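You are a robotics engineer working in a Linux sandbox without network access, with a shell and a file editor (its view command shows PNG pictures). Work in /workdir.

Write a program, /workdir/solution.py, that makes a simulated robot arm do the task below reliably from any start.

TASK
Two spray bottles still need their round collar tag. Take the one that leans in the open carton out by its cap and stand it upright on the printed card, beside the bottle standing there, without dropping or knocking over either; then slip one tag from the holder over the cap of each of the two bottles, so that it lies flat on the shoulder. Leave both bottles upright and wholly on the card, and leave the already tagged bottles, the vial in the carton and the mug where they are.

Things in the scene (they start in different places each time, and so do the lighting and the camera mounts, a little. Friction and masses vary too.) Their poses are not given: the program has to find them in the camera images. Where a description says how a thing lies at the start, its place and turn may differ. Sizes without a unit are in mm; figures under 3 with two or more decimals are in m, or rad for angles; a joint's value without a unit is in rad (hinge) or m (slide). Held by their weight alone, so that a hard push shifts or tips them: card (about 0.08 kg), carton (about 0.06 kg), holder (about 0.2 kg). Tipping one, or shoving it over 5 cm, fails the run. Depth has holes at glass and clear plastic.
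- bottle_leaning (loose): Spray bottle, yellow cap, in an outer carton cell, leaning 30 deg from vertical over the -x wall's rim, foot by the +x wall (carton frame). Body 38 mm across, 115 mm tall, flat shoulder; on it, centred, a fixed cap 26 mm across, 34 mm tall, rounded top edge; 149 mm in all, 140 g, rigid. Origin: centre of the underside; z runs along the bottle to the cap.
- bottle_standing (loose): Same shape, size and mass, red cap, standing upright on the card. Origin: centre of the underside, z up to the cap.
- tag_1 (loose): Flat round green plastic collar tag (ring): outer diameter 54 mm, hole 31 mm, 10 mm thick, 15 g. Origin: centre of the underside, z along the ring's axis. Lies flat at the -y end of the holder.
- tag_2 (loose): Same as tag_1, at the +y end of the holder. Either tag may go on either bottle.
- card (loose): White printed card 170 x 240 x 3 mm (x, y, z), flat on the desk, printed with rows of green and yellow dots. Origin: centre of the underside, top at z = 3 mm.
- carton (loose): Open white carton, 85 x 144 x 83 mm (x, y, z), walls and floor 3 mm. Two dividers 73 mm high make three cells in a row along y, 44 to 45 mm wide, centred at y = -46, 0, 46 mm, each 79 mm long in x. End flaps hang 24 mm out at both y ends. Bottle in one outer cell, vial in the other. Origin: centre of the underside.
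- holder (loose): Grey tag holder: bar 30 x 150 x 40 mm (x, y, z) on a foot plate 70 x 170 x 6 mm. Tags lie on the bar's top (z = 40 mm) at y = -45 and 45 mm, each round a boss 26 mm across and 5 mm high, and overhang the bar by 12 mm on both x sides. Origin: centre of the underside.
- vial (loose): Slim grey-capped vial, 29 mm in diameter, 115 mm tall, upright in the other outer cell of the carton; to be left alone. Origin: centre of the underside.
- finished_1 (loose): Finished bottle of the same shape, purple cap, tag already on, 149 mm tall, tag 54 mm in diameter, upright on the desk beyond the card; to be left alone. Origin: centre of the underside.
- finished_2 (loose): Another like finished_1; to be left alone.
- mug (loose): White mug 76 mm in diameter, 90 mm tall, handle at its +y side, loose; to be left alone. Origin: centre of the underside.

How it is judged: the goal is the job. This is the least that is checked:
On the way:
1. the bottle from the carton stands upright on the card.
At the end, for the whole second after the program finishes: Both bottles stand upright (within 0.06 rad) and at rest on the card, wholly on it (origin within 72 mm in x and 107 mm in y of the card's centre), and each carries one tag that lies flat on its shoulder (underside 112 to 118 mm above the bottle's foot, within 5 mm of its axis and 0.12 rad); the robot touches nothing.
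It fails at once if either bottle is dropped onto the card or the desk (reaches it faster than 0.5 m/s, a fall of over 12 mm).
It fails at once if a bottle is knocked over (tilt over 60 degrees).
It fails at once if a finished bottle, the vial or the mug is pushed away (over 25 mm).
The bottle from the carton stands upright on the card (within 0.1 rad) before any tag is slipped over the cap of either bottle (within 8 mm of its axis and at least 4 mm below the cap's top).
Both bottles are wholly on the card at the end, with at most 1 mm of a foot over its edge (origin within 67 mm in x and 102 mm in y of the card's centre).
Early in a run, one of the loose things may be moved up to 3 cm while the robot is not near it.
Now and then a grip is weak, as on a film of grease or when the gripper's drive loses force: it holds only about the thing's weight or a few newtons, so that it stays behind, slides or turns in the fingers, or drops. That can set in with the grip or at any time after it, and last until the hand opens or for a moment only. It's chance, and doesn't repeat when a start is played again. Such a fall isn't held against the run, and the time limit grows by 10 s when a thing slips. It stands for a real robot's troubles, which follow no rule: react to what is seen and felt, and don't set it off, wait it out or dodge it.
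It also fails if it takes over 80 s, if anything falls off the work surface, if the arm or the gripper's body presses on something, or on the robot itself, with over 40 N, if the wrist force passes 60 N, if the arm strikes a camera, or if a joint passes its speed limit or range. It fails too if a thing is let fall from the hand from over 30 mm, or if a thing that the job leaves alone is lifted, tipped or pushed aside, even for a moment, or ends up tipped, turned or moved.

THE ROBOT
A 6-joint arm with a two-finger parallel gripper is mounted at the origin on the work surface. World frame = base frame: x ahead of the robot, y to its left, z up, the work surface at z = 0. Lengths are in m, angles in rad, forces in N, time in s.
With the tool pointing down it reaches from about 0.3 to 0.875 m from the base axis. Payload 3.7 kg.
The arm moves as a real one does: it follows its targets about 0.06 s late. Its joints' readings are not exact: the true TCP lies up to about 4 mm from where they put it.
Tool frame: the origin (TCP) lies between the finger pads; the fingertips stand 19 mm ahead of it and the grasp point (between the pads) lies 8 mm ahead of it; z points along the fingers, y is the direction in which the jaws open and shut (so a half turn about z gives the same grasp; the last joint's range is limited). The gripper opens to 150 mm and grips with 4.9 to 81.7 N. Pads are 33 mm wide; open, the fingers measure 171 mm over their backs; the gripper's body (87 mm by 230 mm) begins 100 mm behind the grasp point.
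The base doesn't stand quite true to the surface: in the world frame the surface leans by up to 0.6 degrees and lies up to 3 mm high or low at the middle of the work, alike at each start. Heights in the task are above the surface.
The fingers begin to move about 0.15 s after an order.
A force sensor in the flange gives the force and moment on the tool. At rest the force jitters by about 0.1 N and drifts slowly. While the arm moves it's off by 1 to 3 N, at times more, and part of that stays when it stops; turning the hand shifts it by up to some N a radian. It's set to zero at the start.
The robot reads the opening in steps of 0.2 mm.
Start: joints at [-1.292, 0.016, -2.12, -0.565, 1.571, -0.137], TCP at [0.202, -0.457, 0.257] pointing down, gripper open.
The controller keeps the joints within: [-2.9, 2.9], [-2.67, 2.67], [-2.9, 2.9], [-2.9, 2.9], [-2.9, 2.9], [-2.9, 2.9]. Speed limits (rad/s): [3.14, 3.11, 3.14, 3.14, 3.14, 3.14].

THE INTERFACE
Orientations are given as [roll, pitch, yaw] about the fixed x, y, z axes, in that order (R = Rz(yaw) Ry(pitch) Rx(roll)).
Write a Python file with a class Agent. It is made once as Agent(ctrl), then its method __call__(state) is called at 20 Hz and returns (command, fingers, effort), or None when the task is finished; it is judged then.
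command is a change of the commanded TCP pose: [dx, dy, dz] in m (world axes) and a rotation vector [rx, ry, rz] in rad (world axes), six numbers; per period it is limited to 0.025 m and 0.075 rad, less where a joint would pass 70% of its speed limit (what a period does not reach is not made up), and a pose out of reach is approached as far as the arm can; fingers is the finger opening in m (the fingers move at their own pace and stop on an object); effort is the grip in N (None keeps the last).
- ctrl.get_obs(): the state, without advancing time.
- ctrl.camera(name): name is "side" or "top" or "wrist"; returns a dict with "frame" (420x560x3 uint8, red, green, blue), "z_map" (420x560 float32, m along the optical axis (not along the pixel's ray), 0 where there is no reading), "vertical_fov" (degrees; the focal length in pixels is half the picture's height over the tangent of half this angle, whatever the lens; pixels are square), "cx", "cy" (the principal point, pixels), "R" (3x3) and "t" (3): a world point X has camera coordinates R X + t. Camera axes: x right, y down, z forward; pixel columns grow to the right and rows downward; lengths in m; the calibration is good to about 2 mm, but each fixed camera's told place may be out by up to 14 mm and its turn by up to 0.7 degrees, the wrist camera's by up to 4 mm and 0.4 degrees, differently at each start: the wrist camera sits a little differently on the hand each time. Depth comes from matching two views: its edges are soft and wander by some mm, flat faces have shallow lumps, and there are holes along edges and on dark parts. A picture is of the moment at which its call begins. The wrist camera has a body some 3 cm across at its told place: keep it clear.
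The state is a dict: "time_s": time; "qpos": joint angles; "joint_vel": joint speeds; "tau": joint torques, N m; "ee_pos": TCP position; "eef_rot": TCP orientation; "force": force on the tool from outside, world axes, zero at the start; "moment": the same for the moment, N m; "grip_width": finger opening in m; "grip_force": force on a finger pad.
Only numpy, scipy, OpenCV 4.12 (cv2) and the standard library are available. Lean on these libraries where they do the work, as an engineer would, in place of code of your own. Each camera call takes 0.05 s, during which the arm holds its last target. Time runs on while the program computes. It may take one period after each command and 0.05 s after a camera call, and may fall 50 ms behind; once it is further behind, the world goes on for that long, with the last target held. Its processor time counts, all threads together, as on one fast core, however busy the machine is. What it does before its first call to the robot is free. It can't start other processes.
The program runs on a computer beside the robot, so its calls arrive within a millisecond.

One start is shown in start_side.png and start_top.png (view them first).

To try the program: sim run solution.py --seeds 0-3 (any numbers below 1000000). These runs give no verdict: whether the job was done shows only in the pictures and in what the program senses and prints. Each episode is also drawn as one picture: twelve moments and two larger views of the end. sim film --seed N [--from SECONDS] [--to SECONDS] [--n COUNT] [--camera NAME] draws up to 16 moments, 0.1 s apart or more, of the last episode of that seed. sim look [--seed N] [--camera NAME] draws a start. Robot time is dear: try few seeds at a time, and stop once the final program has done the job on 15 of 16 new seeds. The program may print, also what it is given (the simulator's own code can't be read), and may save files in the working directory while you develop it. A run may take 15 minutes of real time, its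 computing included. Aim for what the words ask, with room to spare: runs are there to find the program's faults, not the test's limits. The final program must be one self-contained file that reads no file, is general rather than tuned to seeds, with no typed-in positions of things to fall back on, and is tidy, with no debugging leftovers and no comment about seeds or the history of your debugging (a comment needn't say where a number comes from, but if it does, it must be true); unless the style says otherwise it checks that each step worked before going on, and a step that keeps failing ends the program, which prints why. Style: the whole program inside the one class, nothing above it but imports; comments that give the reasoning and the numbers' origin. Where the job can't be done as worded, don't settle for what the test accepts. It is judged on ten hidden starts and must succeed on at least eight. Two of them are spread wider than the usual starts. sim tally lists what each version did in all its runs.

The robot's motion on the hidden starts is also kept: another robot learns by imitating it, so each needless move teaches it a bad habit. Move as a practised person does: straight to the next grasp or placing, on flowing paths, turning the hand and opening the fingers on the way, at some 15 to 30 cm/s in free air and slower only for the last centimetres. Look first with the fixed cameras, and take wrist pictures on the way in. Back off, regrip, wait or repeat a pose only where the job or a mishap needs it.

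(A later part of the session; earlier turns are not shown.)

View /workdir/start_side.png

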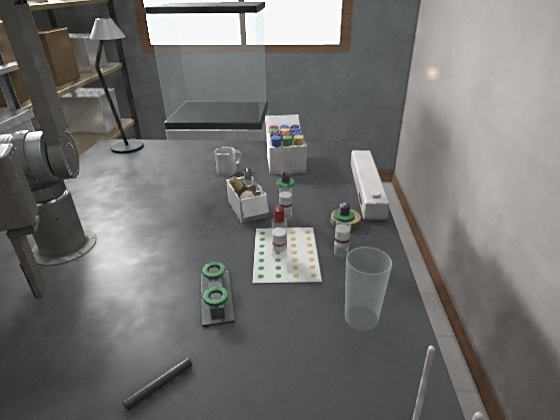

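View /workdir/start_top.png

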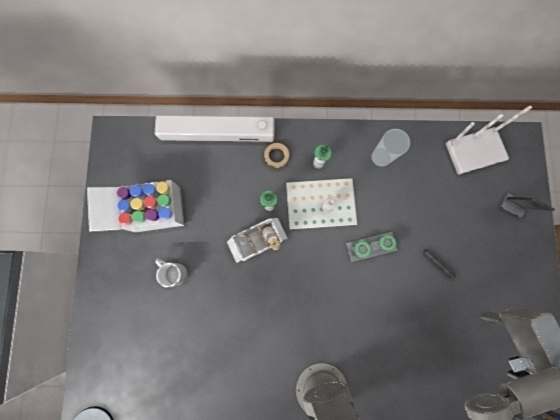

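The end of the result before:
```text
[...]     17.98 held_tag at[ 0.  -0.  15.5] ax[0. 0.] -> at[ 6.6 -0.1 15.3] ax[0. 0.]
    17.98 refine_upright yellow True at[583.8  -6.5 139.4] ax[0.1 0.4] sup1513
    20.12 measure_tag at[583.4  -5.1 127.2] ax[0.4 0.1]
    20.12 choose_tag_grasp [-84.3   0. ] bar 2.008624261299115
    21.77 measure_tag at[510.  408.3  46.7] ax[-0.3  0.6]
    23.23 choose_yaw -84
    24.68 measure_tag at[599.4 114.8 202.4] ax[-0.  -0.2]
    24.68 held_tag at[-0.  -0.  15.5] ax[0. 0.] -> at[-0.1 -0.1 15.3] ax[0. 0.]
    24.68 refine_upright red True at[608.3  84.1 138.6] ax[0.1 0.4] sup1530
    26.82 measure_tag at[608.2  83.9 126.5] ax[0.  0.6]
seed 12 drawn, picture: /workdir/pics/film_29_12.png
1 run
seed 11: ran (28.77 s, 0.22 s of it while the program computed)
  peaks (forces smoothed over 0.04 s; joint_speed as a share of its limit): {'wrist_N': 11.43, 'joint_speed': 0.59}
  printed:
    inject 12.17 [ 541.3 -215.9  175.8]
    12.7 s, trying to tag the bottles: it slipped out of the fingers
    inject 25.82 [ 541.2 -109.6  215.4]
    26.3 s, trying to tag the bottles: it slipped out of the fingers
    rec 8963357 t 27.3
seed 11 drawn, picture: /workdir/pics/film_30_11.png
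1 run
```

```bash
cd /workdir; awk 'length>120{print FILENAME":"FNR": "$0}' solution.py; sed -n '/def close(/,$p' solution.py | head -330
```

```bash
cd /workdir; sed -n '/def close(/,$p' solution.py | tail -n +331; python3 -m pyflakes solution.py
```

```text
solution.py:231:         turn = self.swing(self.UP, bottle.axis) * Rotation.from_euler("xyz", [np.pi, slant, np.arctan2(ahead[1], ahead[0])])
solution.py:346:         yaw = self.choose_yaw(lambda yaw: self.standing_pose(grip, spot, yaw, 0), earlier[1] if earlier else self.lead[5],
solution.py:431:         yaw = self.choose_yaw(lambda yaw: self.collar_pose(grip, bottle, yaw, 0), self.lead[5], bottle, self.TAG_OPENING)
solution.py:450:             yield from self.follow(path[:1], self.CLOSE, finish=doubt or np.linalg.norm(path[0][3:] - self.lead[3:]) > 0.15)
solution.py:718:             for height, radius in ((0.02, self.BODY_RADIUS), (0.07, self.BODY_RADIUS), (0.12, collar), (self.CAP_TOP, self.CAP_RADIUS)):
solution.py:834:         around = cv2.GaussianBlur(shade * seen, (0, 0), 0.008 / cell) / (cv2.GaussianBlur(seen, (0, 0), 0.008 / cell) + 1e-6)
solution.py:840:         score, offset, yaw = self.match_rectangle(edges, 0.005, self.CARD_SIZE, np.radians(np.arange(-90, 90, 4)), 0.012)
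solution.py:855:         score, offset, yaw = self.match_rectangle(edges, 0.003, self.CARD_SIZE, card.yaw + np.radians(np.arange(-10, 11, 2)), 0.009, bias)
solution.py:899:             found.append((*self.match_rectangle(walls, 0.005, size, np.radians(np.arange(-90, 90, 4)), 0.02, bias), cap))
solution.py:932:             perched = at[2] > self.CAP_MIDDLE + 0.005 and any(self.apart(at, bottle.at) < 0.03 for bottle in self.bare())
solution.py:985:         return np.s_[max(0, int(row - size)):max(1, int(row + size)), max(0, int(column - size)):max(1, int(column + size))]
solution.py:1027:             x = least_squares(lambda x: np.r_[self.bottle_misfit(near, *placed(x)), 0.3 * x] * 1000, x + 1e-6, loss="cauchy",
solution.py:1111:         votes = [np.maximum(0, 0.005 - self.bottle_misfit(few - slides[:, None], grip.at, axis)).sum(1) for axis in axes]
solution.py:1129:         at, _, support = self.fit_bottle(points, start + shifts[np.argmax(votes)], self.normal, np.eye(3), [], (0.006, 0.004))
solution.py:1144:         green = cv2.morphologyEx(self.coloured(view.rgb[part], "green").astype(np.uint8), cv2.MORPH_OPEN, np.ones((3, 3)))
solution.py:1166:         outline = np.vstack(cv2.findContours(green, cv2.RETR_LIST, cv2.CHAIN_APPROX_NONE)[0])[:, 0] + [part[1].start, part[0].start]
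solution.py:1167:         ends = np.array([self.on_plane(view, outline, top - depth * axis, axis) + depth * axis for depth in (0, self.TAG_THICK)])
    def close(self, width, effort):
        """Closes on a thing of known width, and checks that it is between the pads."""
        # The fingers start 0.15 s late, as the hand arrives. They aim only 12 mm inside the
        # thing, so that after a slip they do not go on to pinch whatever is below.
        self.opening, self.effort = width - 0.012, effort
        widths = deque([self.state["grip_width"]], maxlen=6)
        for _ in range(30):
            yield from self.tick()
            widths.append(self.state["grip_width"])
            if widths[-1] < width - 0.006:
                raise self.Mishap("the fingers closed on nothing")
            if widths[-1] < width + 0.004 and abs(widths[-2] - widths[-1]) < 0.0005:
                self.held_width = widths[-1]
                return
            if self.state["grip_force"] > 1 and widths[0] - widths[-1] < 0.0005:
                break
        raise self.Mishap("the fingers closed on something too wide")

    def release(self, opening):
        width, self.held_width = self.state["grip_width"], None
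        self.opening = opening
        for _ in range(20):
            yield from self.tick()
            if self.state["grip_width"] > min(width + 0.004, opening - 0.002):
                return
        raise RuntimeError("the fingers do not open")

    # ------------------------------------------------------------------ geometry

    @staticmethod
    def unit(vector):
        return vector / np.linalg.norm(vector)

    @staticmethod
    def apart(a, b):
        """Horizontal distance."""
        return np.linalg.norm(a[..., :2] - b[..., :2], axis=-1)

    @staticmethod
    def turn_2d(angle):
        return np.array([[np.cos(angle), -np.sin(angle)], [np.sin(angle), np.cos(angle)]])

    @staticmethod
    def swing(a, b):
        """The shortest rotation that takes direction a to b."""
        return Rotation.align_vectors([b], [a])[0]

    def across(self, axis):
        """Two directions square to an axis."""
        return self.swing(self.UP, axis).as_matrix().T[:2]

    @staticmethod
    def rotation(pose):
        return Rotation.from_rotvec([pose[3], pose[4], 0]) * Rotation.from_euler("xz", [np.pi, pose[5]])

    def pose(self, point, turn, yaw_near=None):
        """Yaw is unwrapped about `yaw_near`, or else about the middle of the last joint's range."""
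        tilt = self.swing(-self.UP, turn.apply(self.UP))
        ahead = (tilt.inv() * turn).apply([1, 0, 0])
        near = np.arctan2(point[1], point[0]) if yaw_near is None else yaw_near
        yaw = near + (np.arctan2(ahead[1], ahead[0]) - near + np.pi) % (2 * np.pi) - np.pi
        return np.r_[point, tilt.as_rotvec()[:2], yaw]

    def backed(self, pose, distance):
        """The pose drawn back along the fingers."""
        return np.r_[pose[:3] - distance * self.rotation(pose).apply(self.UP), pose[3:]]

    def in_tool(self, thing, pose):
        """The grip on a thing just taken; the jaws centre it and square it up."""
        back = self.rotation(pose).inv()
        at, axis = back.apply([thing.at - pose[:3], thing.axis]) * [1, 0, 1]
        return SimpleNamespace(at=at, axis=self.unit(axis))

    def carrying(self, grip, point, turn, yaw_near):
        """Hand pose with the given turn that has the held thing at `point`."""
        return self.pose(point - turn.apply(grip.at), turn, yaw_near)

    def upright_turn(self, grip, yaw):
        turn = Rotation.from_euler("xz", [np.pi, yaw])
        return self.swing(turn.apply(grip.axis), self.normal) * turn

    def joints(self, pose):
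        """Inverse kinematics, elbow up; NaN out of reach. The last joint is not wrapped."""
        turn = self.rotation(pose).as_matrix()
        wrist = pose[:3] - self.TOOL * turn[:, 2]
        with np.errstate(invalid="ignore"):
            out = np.sqrt(wrist[0] ** 2 + wrist[1] ** 2 - self.OFFSET ** 2)
            q1 = np.arctan2(wrist[1], wrist[0]) - np.arctan2(self.OFFSET, out)
            turn[:2] = self.turn_2d(-q1) @ turn[:2]
            pitch = np.arctan2(-turn[0, 2], -turn[2, 2])
            q6 = q1 - pose[5]
            q6 += (np.arctan2(-turn[1, 0], -turn[1, 1]) - q6 + np.pi) % (2 * np.pi) - np.pi
            r, z = out - self.WRIST * np.cos(pitch), wrist[2] - self.BASE + self.WRIST * np.sin(pitch)
            a, b = self.UPPER_ARM, self.FOREARM
            elbow = np.arccos((r * r + z * z - a * a - b * b) / (2 * a * b))
            q2 = np.arctan2(r, z) - np.arctan2(b * np.sin(elbow), a + b * np.cos(elbow))
            return np.array([q1, q2, -elbow, pitch + np.pi / 2 - q2 - elbow, np.arccos(-turn[1, 2]), q6])

    def forearm_end(self, q):
        """Where the fourth joint is."""
        out = self.UPPER_ARM * np.sin(q[1]) + self.FOREARM * np.sin(q[1] - q[2])
        height = self.BASE + self.UPPER_ARM * np.cos(q[1]) + self.FOREARM * np.cos(q[1] - q[2])
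        return np.r_[self.turn_2d(q[0]) @ [out, self.OFFSET], height]

    def reachable(self, pose):
        """Inside the joint ranges with some to spare, not singular, the forearm off the desk."""
        q = self.joints(pose)
        return bool(np.all(np.abs(q) < [2.7, 2.4, 2.85, 2.7, 2.7, 2.7]) and q[2] < -0.25 and q[4] > 0.4
                    and self.forearm_end(q)[2] > 0.105)

    def box_gaps(self, pose, points, centre_y, half_x, half_y, front):
        """Distances from points to a pair of tool-frame boxes that extend backwards from `front`."""
        x, y, z = ((points - pose[:3]) @ self.rotation(pose).as_matrix()).T
        out = np.array([np.abs(x) - half_x, np.abs(np.abs(y) - centre_y) - half_y, z - front])
        return np.linalg.norm(np.maximum(out, 0), axis=0) + np.minimum(out.max(0), 0)

    def hand_gaps(self, pose, points):
        """Distances from points to the gripper's body, its camera and the forearm's end."""
        camera = pose[:3] + self.rotation(pose).apply(self.camera_in_tool[1])
        balls = (camera, 0.025), (self.forearm_end(self.joints(pose)), 0.08)
        return np.nanmin([self.box_gaps(pose, points, 0, *self.PALM_HALF, -self.PALM_BACK),
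                          *(np.linalg.norm(points - centre, axis=1) - radius for centre, radius in balls)], axis=0)

    def finger_gaps(self, pose, points, opening):
        half = self.FINGER_THICK / 2
        return self.box_gaps(pose, points, opening / 2 + half, self.PAD_HALF_WIDTH, half, self.FINGERTIP)

    def on_card(self, points, margin):
        local = (points[..., :2] - self.card.centre) @ self.turn_2d(self.card.yaw)
        return np.all(np.abs(local) < np.array(self.CARD_SIZE) / 2 + margin, axis=-1)

    def obstacles_without(self, bottle):
        """The map without the points that belong to this bottle."""
        offset = self.obstacles - bottle.at
        along = np.clip(offset @ bottle.axis, -self.CAP_MIDDLE, self.CAP_TOP - self.CAP_MIDDLE)
        return self.obstacles[np.linalg.norm(offset - along[:, None] * bottle.axis, axis=1) > 0.035]

    def surroundings(self, points, but=None, wary=False):
        """Map points and the outlines of the two bottles, whose caps the top camera hardly sees."""
        angles = np.arange(12) * np.pi / 6
        circle = np.c_[np.cos(angles), np.sin(angles), np.zeros(12)]
        parts = [points]
        for bottle in self.others(but):
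            ring = self.swing(self.UP, bottle.axis).apply(circle)
            collar = self.TAG_RADIUS if bottle.tagged else self.BODY_RADIUS
            for height, radius in ((0.02, self.BODY_RADIUS), (0.07, self.BODY_RADIUS), (0.12, collar), (self.CAP_TOP, self.CAP_RADIUS)):
                parts.append(bottle.at + (height - self.CAP_MIDDLE) * bottle.axis + radius * ring)
            if wary and not bottle.sure and bottle.axis[2] > 0.99:
                # It may have been moved by 3 cm since it was seen.
                parts.append(parts[-1] + 0.03 * ring)
        return np.vstack(parts)

    # ------------------------------------------------------------------ pictures

    def look(self, name):
        """A picture with a world point for each pixel; for the wrist, with the hand's pose."""
        shot = self.ctrl.camera(name)
        depth = shot["z_map"]
        rows, columns = depth.shape
        focal = rows / 2 / np.tan(np.radians(shot["vertical_fov"]) / 2)
        lens = np.array([[focal, 0, shot["cx"]], [0, focal, shot["cy"]], [0, 0, 1]])
        if name not in self.rays:
            pixels = np.dstack([*np.meshgrid(np.arange(columns), np.arange(rows)), np.ones_like(depth)])
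            self.rays[name] = (pixels @ np.linalg.inv(lens).T).astype(np.float32)
        turn = np.array(shot["R"]).T
        view = SimpleNamespace(name=name, rgb=shot["frame"], depth=depth, valid=depth > 0, lens=lens, turn=turn,
                               eye=-turn @ shot["t"], opening=self.state["grip_width"])
        if name == "wrist":
            if self.camera_in_tool is None:
                hand = self.rotation(self.sent).as_matrix()
                self.camera_in_tool = hand.T @ turn, hand.T @ (view.eye - self.sent[:3])
            view.hand_turn = turn @ self.camera_in_tool[0].T
            view.hand_at = view.eye - view.hand_turn @ self.camera_in_tool[1]
            view.eye = view.eye - view.hand_turn @ self.mount_error
        return self.with_points(view)

    def with_points(self, view):
        view.points = cv2.transform(self.rays[view.name] * view.depth[..., None], np.c_[view.turn, view.eye])
        return view

    def calibrate_wrist(self, view):
        """The open fingers show how far the camera sits from its told place, across the tool."""
        solid = cv2.erode(view.valid.astype(np.uint8), np.ones((3, 3))) > 0
        x, y, z = ((view.points[solid] - view.hand_at) @ view.hand_turn).T
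        finger = (z > -0.04) & (z < 0.005)
        faces = [y[finger & (np.abs(x) < 0.01) & (side * y > 0)] for side in (1, -1)]
        if min(map(len, faces)) < 50:
            raise self.Mishap("the wrist camera does not see the fingers")
        middle = np.mean([np.median(face) for face in faces])
        # 7 mm outside the pads' faces the camera sees the fingers' narrow front sides, which
        # read 1 mm short of the pads' edge on average.
        front = x[finger & (np.abs(np.abs(y - middle) - view.opening / 2 - 0.007) < 0.002)]
        self.mount_error += [np.median(front) - (self.PAD_HALF_WIDTH - 0.001), middle, 0]

    def desk_plane(self, view):
        """Normal of the desk and a point on it. Nothing else so wide lies near z = 0."""
        points = view.points[::4, ::4][view.valid[::4, ::4]].astype(float)
        points = points[np.linalg.norm(points[:, :2], axis=1) < 0.9]
        terms = np.c_[points[:, :2], np.ones(len(points))]
        plane = np.zeros(3)
        for band in (0.04, 0.015, 0.006, 0.006):
            flat = np.abs(terms @ plane - points[:, 2]) < band
            plane = np.linalg.lstsq(terms[flat], points[flat, 2], rcond=None)[0]
        return self.unit(np.r_[-plane[:2], 1]), points[flat].mean(0)

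    def levelled(self, view):
        """A fixed camera's picture, its told turn set right by the desk, z measured from the desk."""
        normal, point = self.desk_plane(view)
        fix = self.swing(normal, self.normal).as_matrix()
        point = view.eye + fix @ (point - view.eye)
        # The shear flattens the desk's lean without moving anything sideways.
        shear = np.array([[1, 0, 0], [0, 1, 0], self.normal / self.normal[2]])
        view.turn = shear @ fix @ view.turn
        view.eye = np.r_[view.eye[:2], (shear @ (view.eye - point))[2]]
        return self.with_points(view)

    def on_plane(self, view, pixels, point, normal):
        """Where the rays of (column, row) pixels meet a plane."""
        rays = np.c_[pixels, np.ones(len(pixels))] @ (view.turn @ np.linalg.inv(view.lens)).T
        return view.eye + rays * ((point - view.eye) @ normal / (rays @ normal))[:, None]

    def plan_view(self, view, image, centre, half, cell, height):
        """An image redrawn on a level plane: columns along x, rows along y."""
        grid = np.array([[cell, 0, centre[0] - half], [0, cell, centre[1] - half], [0, 0, height]])
        grid[:, 2] -= view.eye
        size = round(2 * half / cell) + 1
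        return cv2.warpPerspective(image, view.lens @ np.linalg.inv(view.turn) @ grid, (size, size),
                                   flags=cv2.INTER_LINEAR | cv2.WARP_INVERSE_MAP)

    @staticmethod
    def coloured(rgb, colour):
        """Hue bands (OpenCV's 0-180 scale) of the tags and caps; the dividers' brown is below 18."""
        if not rgb.size:
            return np.zeros(rgb.shape[:2], bool)
        hue, saturation, value = cv2.split(cv2.cvtColor(rgb, cv2.COLOR_RGB2HSV))
        band = {"green": (hue > 48) & (hue < 85), "yellow": (hue > 20) & (hue < 36), "red": (hue < 6) | (hue > 172)}
        return band[colour] & (saturation > 50) & (value > 30)

    def match_rectangle(self, image, cell, size, yaws, border, bias=0):
        """Best (score, offset from the image's middle, yaw) of a rectangle that stands out."""
        half = int((np.hypot(*size) / 2 + border) / cell)
        grid = np.dstack(np.meshgrid(*[np.arange(-half, half + 1) * cell] * 2))
        best = (-np.inf,)
        for yaw in yaws:
            outside = (np.abs(grid @ self.turn_2d(yaw)) - np.array(size) / 2).max(2)
            template = (np.clip(-outside / cell, -1, 1) * (np.abs(outside) < border)).astype(np.float32)
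            scores = cv2.filter2D(image, -1, template / np.abs(template).sum(), borderType=cv2.BORDER_CONSTANT) + bias
            _, score, _, where = cv2.minMaxLoc(scores)
            if score > best[0]:
                best = score, (np.array(where) - len(image) // 2) * cell, yaw
        return best

    # ------------------------------------------------------------------ finding things

    def card_edges(self, view, centre, half, cell, height):
        """Local contrast on the desk: sharp at the card's edge, nil in glare and on raised things."""
        low = view.valid & (np.abs(view.points[..., 2] - height) < 0.015)
        seen = (self.plan_view(view, low.astype(np.float32), centre, half, cell, height) > 0.99).astype(np.float32)
        # The brightest channel, in which the printed dots hardly show.
        bright = np.maximum(np.maximum(view.rgb[..., 0], view.rgb[..., 1]), view.rgb[..., 2])
        shade = np.log(self.plan_view(view, bright, centre, half, cell, height).astype(np.float32) + 10)
        around = cv2.GaussianBlur(shade * seen, (0, 0), 0.008 / cell) / (cv2.GaussianBlur(seen, (0, 0), 0.008 / cell) + 1e-6)
        return np.clip(shade - around, -0.15, 0.15) * seen

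    def find_card(self, top):
        middle = top.eye[:2] * [1, 0]
        edges = self.card_edges(top, middle, 0.55, 0.005, self.CARD_THICK)
        score, offset, yaw = self.match_rectangle(edges, 0.005, self.CARD_SIZE, np.radians(np.arange(-90, 90, 4)), 0.012)
        if score < 0.03:
            raise self.Mishap("the card is not in sight")
        return SimpleNamespace(centre=middle + offset, yaw=yaw, top=self.CARD_THICK)

    def refine_card(self, view):
        card = self.card
        points = view.points[::3, ::3][view.valid[::3, ::3]]
        points = points[self.on_card(points, -0.035) & (np.abs(points[:, 2] - card.top) < 0.015)]
        if len(points) > 50:
            card.top = np.median(points[:, 2])
        edges = self.card_edges(view, card.centre, 0.21, 0.003, card.top)
        # A slight pull to the known place decides where only some of the edges show.
        shift = np.hypot(*np.meshgrid(*[np.linspace(-0.21, 0.21, len(edges))] * 2))
        bias = np.where(shift < 0.06, -0.1 * shift, -1).astype(np.float32)
        score, offset, yaw = self.match_rectangle(edges, 0.003, self.CARD_SIZE, card.yaw + np.radians(np.arange(-10, 11, 2)), 0.009, bias)
        if score > 0.015:
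            card.centre, card.yaw = card.centre + offset, yaw

    def clusters(self, points, least):
        """Centres of the groups of points that touch on a 1 cm grid, the largest first."""
        if not len(points):
            return []
        cells = np.floor(points[:, :2] / 0.01).astype(int)
        cells = tuple((cells - cells.min(0)).T)
        grid = np.zeros([index.max() + 1 for index in cells], bool)
        grid[cells] = True
        labels = ndimage.label(grid, np.ones((3, 3)))[0][cells]
        sizes = np.bincount(labels)
        return [self.middle(points[labels == k]) for k in np.argsort(-sizes) if sizes[k] >= least]

    @staticmethod
    def middle(points):
        return np.percentile(points, [10, 90], axis=0).mean(0).astype(float)

    def cap_colour_clusters(self, view, colour, least):
        """Patches of a cap's colour within reach; the card's dots are too flat to count."""
        points = view.points[view.valid & self.coloured(view.rgb, colour)]
        keep = (points[:, 2] > 0.014) & (points[:, 2] < 0.17) & (np.linalg.norm(points[:, :2], axis=1) < 0.9)
        return self.clusters(points[keep], least)

    def find_leaning_bottle(self, top, side):
        """The yellow cap that has a carton's outline beside it, which also tells the lean."""
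        yellow = np.vstack([view.points[view.valid & self.coloured(view.rgb, "yellow")] for view in (top, side)])
        # The foot's middle is 12.5 mm up: the carton's floor and half the tilted foot.
        height = 0.0125 + self.CAP_MIDDLE * np.cos(self.LEAN)
        yellow = yellow[(np.abs(yellow[:, 2] - height) < 0.03) & (np.linalg.norm(yellow[:, :2], axis=1) < 0.9)]
        cloud = top.points[top.valid & (top.points[..., 2] > 0.035) & (top.points[..., 2] < self.CARTON_HEIGHT + 0.012)]
        # The cap lies some 64 mm from the carton's middle; the flaps lengthen the outline.
        shift = np.hypot(*np.meshgrid(*[np.linspace(-0.2, 0.2, 81)] * 2))
        bias = np.where(np.abs(shift - 0.064) < 0.03, 0, -1).astype(np.float32)
        size = self.CARTON_SIZE[0] + 0.005, self.CARTON_SIZE[1] + 0.035
        found = []
        for cap in self.clusters(yellow, 8):
            near = cloud[np.abs(cloud[:, :2] - cap[:2]).max(1) < 0.2]
            columns, rows = np.round((near[:, :2] - cap[:2]) / 0.005).astype(int).T + 40
            walls = np.zeros((81, 81), np.float32)
            walls[rows, columns] = 1
            walls = cv2.morphologyEx(walls, cv2.MORPH_CLOSE, cv2.getStructuringElement(cv2.MORPH_ELLIPSE, (13, 13)))
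            found.append((*self.match_rectangle(walls, 0.005, size, np.radians(np.arange(-90, 90, 4)), 0.02, bias), cap))
        score, offset, yaw, cap = max(found, key=lambda match: match[0], default=(0, 0, 0, 0))
        # The carton scores about 0.3, the desk's other yellow caps under 0.2.
        if score < 0.2:
```

```text
            raise self.Mishap("the bottle in the carton is not in sight")
        lean = self.turn_2d(yaw)[:, 0]
        lean = -lean * np.sign(lean @ offset)
        return self.new_bottle("yellow", np.r_[cap[:2], height], np.r_[lean * np.sin(self.LEAN), np.cos(self.LEAN)])

    @staticmethod
    def new_bottle(colour, at, axis):
        return SimpleNamespace(colour=colour, at=at, axis=axis, tagged=False, sure=False, lost=False, support=0)

    def find_standing_bottle(self, top):
        """The only tall thing on the card. From above its cap shows no colour."""
        points = top.points[top.valid]
        points = points[self.on_card(points, 0.005) & (points[:, 2] > 0.06) & (points[:, 2] < 0.16)]
        centres = self.clusters(points, 10)
        if not centres:
            raise self.Mishap("the bottle on the card is not in sight")
        return self.new_bottle("red", np.r_[centres[0][:2], self.CARD_THICK + self.CAP_MIDDLE], self.normal)

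    def find_loose_tags(self, view):
        """Green patches of about a tag's area (15 cm^2): low ones, or on top of a bare bottle."""
        _, labels, stats, middles = cv2.connectedComponentsWithStats(self.coloured(view.rgb, "green").astype(np.uint8))
        tags = []
        for k, (column, row, width, height, pixels) in enumerate(stats):
            part = np.s_[row:row + height, column:column + width]
            if k == 0 or pixels < 25 or (mine := (labels[part] == k) & view.valid[part]).sum() < 10:
                continue
            area = pixels * (np.median(view.depth[part][mine]) / view.lens[0, 0]) ** 2
            top = np.percentile(view.points[part][mine][:, 2], 70)
            at = self.on_plane(view, middles[k:k + 1], top * self.UP, self.UP)[0] - self.TAG_THICK / 2 * self.UP
            perched = at[2] > self.CAP_MIDDLE + 0.005 and any(self.apart(at, bottle.at) < 0.03 for bottle in self.bare())
            if 0.0006 < area < 0.0035 and (-0.015 < at[2] < 0.095 or perched) and np.linalg.norm(at[:2]) < 0.95:
                tags.append(SimpleNamespace(at=at, axis=self.normal, bar=None))
        # Two tags 90 mm apart lie on the holder and show the direction of its bar.
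        for a, b in combinations(tags, 2):
            if abs(self.apart(a.at, b.at) - 0.09) < 0.007:
                a.bar = b.bar = np.arctan2(b.at[1] - a.at[1], b.at[0] - a.at[0])
                return [a, b]
        return tags

    def note_obstacles(self, view):
        """Adds what stands on the desk off the card to the map, one point to a 12 mm cube."""
        step = 3 if view.name == "wrist" else 1
        points, valid = view.points[::step, ::step], view.valid[::step, ::step]
        arm = valid & (points[..., 2] > 0.19)
        if view.name == "wrist":
            arm |= valid & (view.depth[::step, ::step] < 0.23)
        arm = cv2.dilate(arm.astype(np.uint8), np.ones((7, 7))) > 0
        solid = valid & ~arm & (points[..., 2] > 0.02)
        found = [points[solid]]
        if view.name == "top":
            # A tag at shoulder height has a cap above it, which the depth picture smooths away.
            collars = points[solid & self.coloured(view.rgb, "green") & (points[..., 2] > 0.11)]
            found.append(collars * [1, 1, 0] + self.CAP_TOP * self.UP)
            # A wide hole in the depth is glass; the tumbler measures about 0.17 m in side pictures.
            glass = cv2.morphologyEx((~valid & ~arm).astype(np.uint8), cv2.MORPH_OPEN, np.ones((13, 13)))
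            found.append(self.on_plane(view, np.argwhere(glass)[::3, ::-1], 0.17 * self.UP, self.UP))
        found = np.vstack(found)
        reach = np.linalg.norm(found[:, :2], axis=1)
        found = self.thinned(found[(reach > 0.2) & (reach < 1.0) & ~self.on_card(found, 0)])
        own = (self.hand_gaps(self.sent, found) < 0.03) | (self.finger_gaps(self.sent, found, view.opening) < 0.025)
        self.obstacles = self.thinned(np.vstack([self.obstacles, found[~own]]))

    @staticmethod
    def thinned(points):
        points = points[np.argsort(-points[:, 2])]
        return points[np.unique(np.round(points / 0.012) @ [1e6, 1e3, 1], return_index=True)[1]]

    def update_map(self):
        """A glance from above while the fingers work, in case something has been moved."""
        top = self.levelled(self.look("top"))
        self.note_obstacles(top)
        tags = self.find_loose_tags(top)
        if len(self.tags) == len(tags) == 2 and tags[0].bar is not None:
            self.tags = tags

    # ------------------------------------------------------------------ measuring with the wrist camera

    def window(self, view, point, radius):
        """The part of the picture that shows a ball."""
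        local = view.lens @ np.linalg.solve(view.turn, point - view.eye)
        size = 1.25 * radius * view.lens[0, 0] / max(local[2], 0.05)
        column, row = local[:2] / max(local[2], 0.05)
        return np.s_[max(0, int(row - size)):max(1, int(row + size)), max(0, int(column - size)):max(1, int(column + size))]

    def points_near(self, view, point, radius):
        """Points within a ball, and their colours, without the hand's own."""
        part = self.window(view, point, radius)
        points, rgb = view.points[part][view.valid[part]], view.rgb[part][view.valid[part]]
        keep = np.linalg.norm(points - point, axis=1) < radius
        if view.name == "wrist":
            x, y, z = ((points - view.hand_at) @ view.hand_turn).T
            keep &= ~((np.abs(y) > view.opening / 2 - 0.003) & (np.abs(y) < view.opening / 2 + 0.02)
                      & (np.abs(x) < 0.025) & (z < self.FINGERTIP + 0.004)) & (z > -0.05)
        return points[keep].astype(float), rgb[keep]

    def bottle_misfit(self, points, at, axis):
        """Distances to the parts that give depth: the cap (an open tube), the label's top and side."""
        offset = points - at
        along = offset @ axis
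        r = np.sqrt(np.maximum((offset ** 2).sum(-1) - along ** 2, 0))
        h = along + self.CAP_MIDDLE
        # Soft edges in the depth take 1 to 3 mm off the cap's ends and 0.4 mm off its radius.
        cap = np.hypot(r - self.CAP_RADIUS + 0.0004, h - np.clip(h, self.SHOULDER + 0.001, self.CAP_TOP - 0.003))
        lid = np.hypot(np.maximum(r - self.BODY_RADIUS, 0), h - self.LABEL_TOP)
        side = np.hypot(r - self.BODY_RADIUS, h - np.clip(h, self.LABEL_BOTTOM, self.LABEL_TOP))
        return np.minimum(cap, np.minimum(lid, side))

    def fit_bottle(self, points, at, axis, shifts, swings, bands=(0.012, 0.005)):
        """Fits the bottle by shifting it and swinging its axis along the given directions.

        Returns its place, its axis and the number of points that lie on it.
        """
        shifts, swings = np.reshape(shifts, (-1, 3)), np.reshape(swings, (-1, 3))

        def placed(x):
            # Swings are counted in metres at 5 cm from the cap, to be of a size with the shifts.
            return at + x[:len(shifts)] @ shifts, self.unit(axis + x[len(shifts):] @ swings / 0.05)

        x = np.zeros(len(shifts) + len(swings))
        for band in bands:
            near = points[self.bottle_misfit(points, *placed(x)) < band]
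            if len(near) < 40:
                return at, axis, 0
            near = near[::len(near) // 500 + 1]
            x = least_squares(lambda x: np.r_[self.bottle_misfit(near, *placed(x)), 0.3 * x] * 1000, x + 1e-6, loss="cauchy",
                              f_scale=200 * band, x_scale=0.001, ftol=1e-4, max_nfev=15).x
        return *placed(x), int((self.bottle_misfit(points, *placed(x)) < 0.0015).sum())

    def refine_bottle(self, view, bottle, search=False):
        """A bottle that may lie any way. With `search` its cap is first sought by colour."""
        at = bottle.at
        if search:
            points, rgb = self.points_near(view, at, 0.07)
            cap = points[self.coloured(rgb[None], bottle.colour)[0] & (points[:, 2] > max(at[2] - 0.025, 0.012))]
            if len(cap) > 30:
                at = np.r_[self.middle(cap)[:2], at[2]]
        points, _ = self.points_near(view, at - 0.04 * bottle.axis, 0.085)
        points = points[points[:, 2] > self.card.top + 0.007]
        at, axis, support = self.fit_bottle(points, at, bottle.axis, np.eye(3), self.across(bottle.axis))
        if support < 150:
            raise self.Mishap(f"the {bottle.colour} bottle is not where it was seen")
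        bottle.at, bottle.axis = at, axis

    def bottle_evidence(self, view, at, axis, tolerance):
        """From -1 to 1: how much of the cap and the label the picture shows where they should be.

        Seeing through a part counts against it; a part that is hidden counts for nothing.
        """
        facing = view.eye - at - (view.eye - at) @ axis * axis
        facing = self.unit(facing)
        angles = np.radians(np.arange(-60, 61, 20))[:, None]
        arc = np.cos(angles) * facing + np.sin(angles) * np.cross(axis, facing)
        hoops = [(h, self.CAP_RADIUS) for h in np.linspace(0.119, 0.143, 6)]
        hoops += [(h, self.BODY_RADIUS) for h in np.linspace(0.034, 0.076, 6)] + [(self.LABEL_TOP, 0.015)]
        samples = np.vstack([at + (h - self.CAP_MIDDLE) * axis + r * arc for h, r in hoops])
        local = (samples - view.eye) @ view.turn @ view.lens.T
        columns, rows = np.round(local[:, :2] / local[:, 2:]).astype(int).T
        inside = (rows >= 0) & (rows < view.depth.shape[0]) & (columns >= 0) & (columns < view.depth.shape[1])
        pixels = rows[inside], columns[inside]
        beyond = view.depth[pixels] - local[inside, 2]
        fits = (np.abs(beyond) < 0.012) & (self.bottle_misfit(view.points[pixels], at, axis) < tolerance)
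        through = ~fits & (beyond > 0)
        return (fits.sum() - through.sum() - 0.5 * (~view.valid[pixels]).sum()) / len(samples)

    def spot_bottle(self, view, bottle):
        """Looks for a bottle in the whole picture, lying any way. True if it is found."""
        if not bottle.lost and self.refine_upright(view, bottle, reach=0.05):
            return True
        axes = np.array([[np.sin(tilt) * np.cos(heading), np.sin(tilt) * np.sin(heading), np.cos(tilt)]
                         for tilt in np.radians([3, 16, 30, 45, 60, 75, 90, 105])
                         for heading in np.linspace(0, 2 * np.pi, 3 + int(30 * np.sin(tilt)), endpoint=False)])
        fits = [(0.3, None, None)]
        for cap in self.cap_colour_clusters(view, bottle.colour, 100)[:3]:
            points, rgb = self.points_near(view, cap, 0.12)
            tube = points[self.coloured(rgb[None], bottle.colour)[0] & (np.linalg.norm(points - cap, axis=1) < 0.03)]
            if len(tube) < 50:
                continue
            points = points[points[:, 2] > self.card.top + 0.007]
            # The camera sees the cap's near side, some 5 mm short of its axis.
            cap = self.middle(tube) + 0.005 * self.unit(cap - view.eye)
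            # The foot cannot be under the desk.
            possible = axes[cap[2] - self.CAP_MIDDLE * axes[:, 2] > -0.015]
            votes = np.array([self.bottle_evidence(view, cap, axis, 0.006) for axis in possible])
            # Most likely it is as it was, or upright; the three best other directions are tried too.
            starts = [bottle.axis, self.normal]
            for _ in range(3):
                starts.append(possible[np.argmax(votes)])
                votes[possible @ starts[-1] > np.cos(0.35)] = -1
            for axis in starts:
                at, axis, _ = self.fit_bottle(points, cap, axis, np.eye(3), self.across(axis))
                lowest = at[2] - self.CAP_MIDDLE * axis[2] - self.BODY_RADIUS * np.linalg.norm(axis[:2])
                if lowest > self.card.top - 0.01 and np.mean(self.bottle_misfit(tube, at, axis) < 0.0025) > 0.4:
                    fits.append((self.bottle_evidence(view, at, axis, 0.002), at, axis))
        _, at, axis = max(fits, key=lambda fit: fit[0])
        if at is None:
            return False
        bottle.at, bottle.axis, bottle.sure, bottle.lost, bottle.support = at, axis, True, False, 0
        if axis[2] > 0.99:
            self.refine_upright(view, bottle, reach=0.005)
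        return True

    def held_bottle(self, view, grip):
        """The grip as it is now: the bottle may have slid or turned between the pads."""
        points, _ = self.points_near(view, view.hand_at + view.hand_turn @ (grip.at - 0.04 * grip.axis), 0.1)
        points = (points - view.hand_at) @ view.hand_turn
        few = points[::len(points) // 200 + 1]
        slides = np.outer(np.arange(0, 0.03, 0.005), -grip.axis)
        axes = Rotation.from_rotvec(np.outer(np.radians(np.arange(-60, 61, 6)), [0, 1, 0])).apply(grip.axis)
        votes = [np.maximum(0, 0.005 - self.bottle_misfit(few - slides[:, None], grip.at, axis)).sum(1) for axis in axes]
        turn, slide = np.unravel_index(np.argmax(votes), np.shape(votes))
        at, axis, support = self.fit_bottle(points, grip.at + slides[slide], axes[turn], [[1, 0, 0], [0, 0, 1]],
                                            np.cross([0, 1, 0], axes[turn]), (0.008, 0.005))
        # The fingers' width tells whether it is still held; a poor picture changes nothing.
        return SimpleNamespace(at=at, axis=axis) if support > 300 else grip

    def refine_upright(self, view, bottle, reach):
        """Looks for a standing bottle within `reach` of its known place. True if it is there."""
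        points, rgb = self.points_near(view, bottle.at - 0.03 * self.normal, 0.065 + reach)
        if len(points) < 100:
            return False
        points = points[~self.coloured(rgb[None], "green")[0]]
        start = np.r_[bottle.at[:2], self.card.top + self.CAP_MIDDLE]
        upper = points[np.abs(points[:, 2] - start[2] + 0.025) < 0.045]
        upper = upper[::len(upper) // 200 + 1]
        shifts = np.mgrid[-reach:reach + 1e-6:0.005, -reach:reach + 1e-6:0.005, 0:1].reshape(3, -1).T
        votes = np.maximum(0, 0.004 - self.bottle_misfit(upper - shifts[:, None], start, self.normal)).sum(1)
        at, _, support = self.fit_bottle(points, start + shifts[np.argmax(votes)], self.normal, np.eye(3), [], (0.006, 0.004))
        if support < 300 or abs(at[2] - start[2]) > 0.006:
            return False
        # Pictures that agree are averaged, each weighted by how much of the bottle it shows.
        earlier = bottle.support if not bottle.lost and self.apart(at, start) < self.AGREEMENT else 0
        bottle.support = earlier + support
        bottle.at = (earlier * bottle.at + support * at) / bottle.support
        bottle.axis, bottle.sure, bottle.lost = self.normal, True, False
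        return True

    def measure_tag(self, view, guess, reach):
        """The tag nearest to a guess: its plane from depth, its middle from its sharp outline."""
        part = self.window(view, guess, reach + 0.04)
        if not view.rgb[part].size:
            return None
        green = cv2.morphologyEx(self.coloured(view.rgb[part], "green").astype(np.uint8), cv2.MORPH_OPEN, np.ones((3, 3)))
        points = view.points[part]
        inner = (cv2.erode(green, np.ones((5, 5))) > 0) & view.valid[part] & (np.abs(points[..., 2] - guess[2]) < 0.025)
        face = points[inner].astype(float)
        if len(face) < 150:
            return None
        face = face[::len(face) // 400 + 1]
        middles = guess[:2] + np.mgrid[-reach:reach + 1e-6:0.005, -reach:reach + 1e-6:0.005].reshape(2, -1).T
        on_ring = np.abs(np.linalg.norm(face[:, :2] - middles[:, None], axis=2) - 0.021) < 0.007
        votes = on_ring.sum(1) * (1 - 4 * self.apart(middles, guess))
        middle = middles[np.argmax(votes)]
        face = face[np.abs(self.apart(face, middle) - 0.021) < 0.01]
        if len(face) < 40:
            return None
        terms = np.c_[face[:, :2] - middle, np.ones(len(face))]
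        plane = np.array([0, 0, np.median(face[:, 2])])
        for band in (0.02, 0.004, 0.002, 0.001):
            weight = 1 / np.hypot(1, (terms @ plane - face[:, 2]) / band) ** 2
            plane = np.linalg.lstsq(terms * weight[:, None], face[:, 2] * weight, rcond=None)[0]
        axis, top = self.unit(np.r_[-plane[:2], 1]), np.r_[middle, plane[2]]

        # A ray along the outline grazes the rim or the hole at the tag's top or at its underside.
        outline = np.vstack(cv2.findContours(green, cv2.RETR_LIST, cv2.CHAIN_APPROX_NONE)[0])[:, 0] + [part[1].start, part[0].start]
        ends = np.array([self.on_plane(view, outline, top - depth * axis, axis) + depth * axis for depth in (0, self.TAG_THICK)])
        ends = ends[:, np.linalg.norm(ends[0] - top, axis=1) < 0.04]
        across = self.across(axis)

        def misfit(x):
            r = np.linalg.norm(ends - top - x[:2] @ across, axis=2)
            rim, hole = r.min(0) - self.TAG_RADIUS - x[2], r.max(0) - self.HOLE_RADIUS + x[2]
            return 1000 * np.where(np.abs(rim) < np.abs(hole), rim, hole)

        x = np.zeros(3)
        for scale in (2.0, 0.4):
            x = least_squares(misfit, x, loss="cauchy", f_scale=scale, x_scale=0.001, ftol=1e-4, max_nfev=15).x
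        if (np.abs(misfit(x)) < 1).sum() < 100:
            return None
        return SimpleNamespace(at=top + x[:2] @ across - self.TAG_THICK / 2 * axis, axis=axis)

    def refine_tag(self, view, tag, reach):
        seen = self.measure_tag(view, tag.at, reach)
        if seen:
            # Lumps in the depth tilt the plane a little, so a small tilt is taken as none.
            tag.at, tag.axis = seen.at, seen.axis if seen.axis @ self.normal < np.cos(0.1) else self.normal
        return seen is not None

    def held_tag(self, view, grip):
        """The grip as it is now. The fingers' width tells whether the tag is still held."""
        seen = self.measure_tag(view, view.hand_at + view.hand_turn @ grip.at, 0.015)
        if seen is None:
            return grip
        axis = self.unit(seen.axis @ view.hand_turn * [1, 0, 1])
        return SimpleNamespace(at=(seen.at - view.hand_at) @ view.hand_turn,
                               axis=axis if axis @ grip.axis < np.cos(0.05) else grip.axis)

    def tag_is_seated(self, view, bottle):
        seat = self.seat(bottle)
        seen = self.measure_tag(view, seat, 0.015)
        return bool(seen and abs(seen.at[2] - seat[2]) < 0.004 and self.apart(seen.at, seat) < 0.008
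                    and seen.axis @ self.normal > np.cos(0.12))
```

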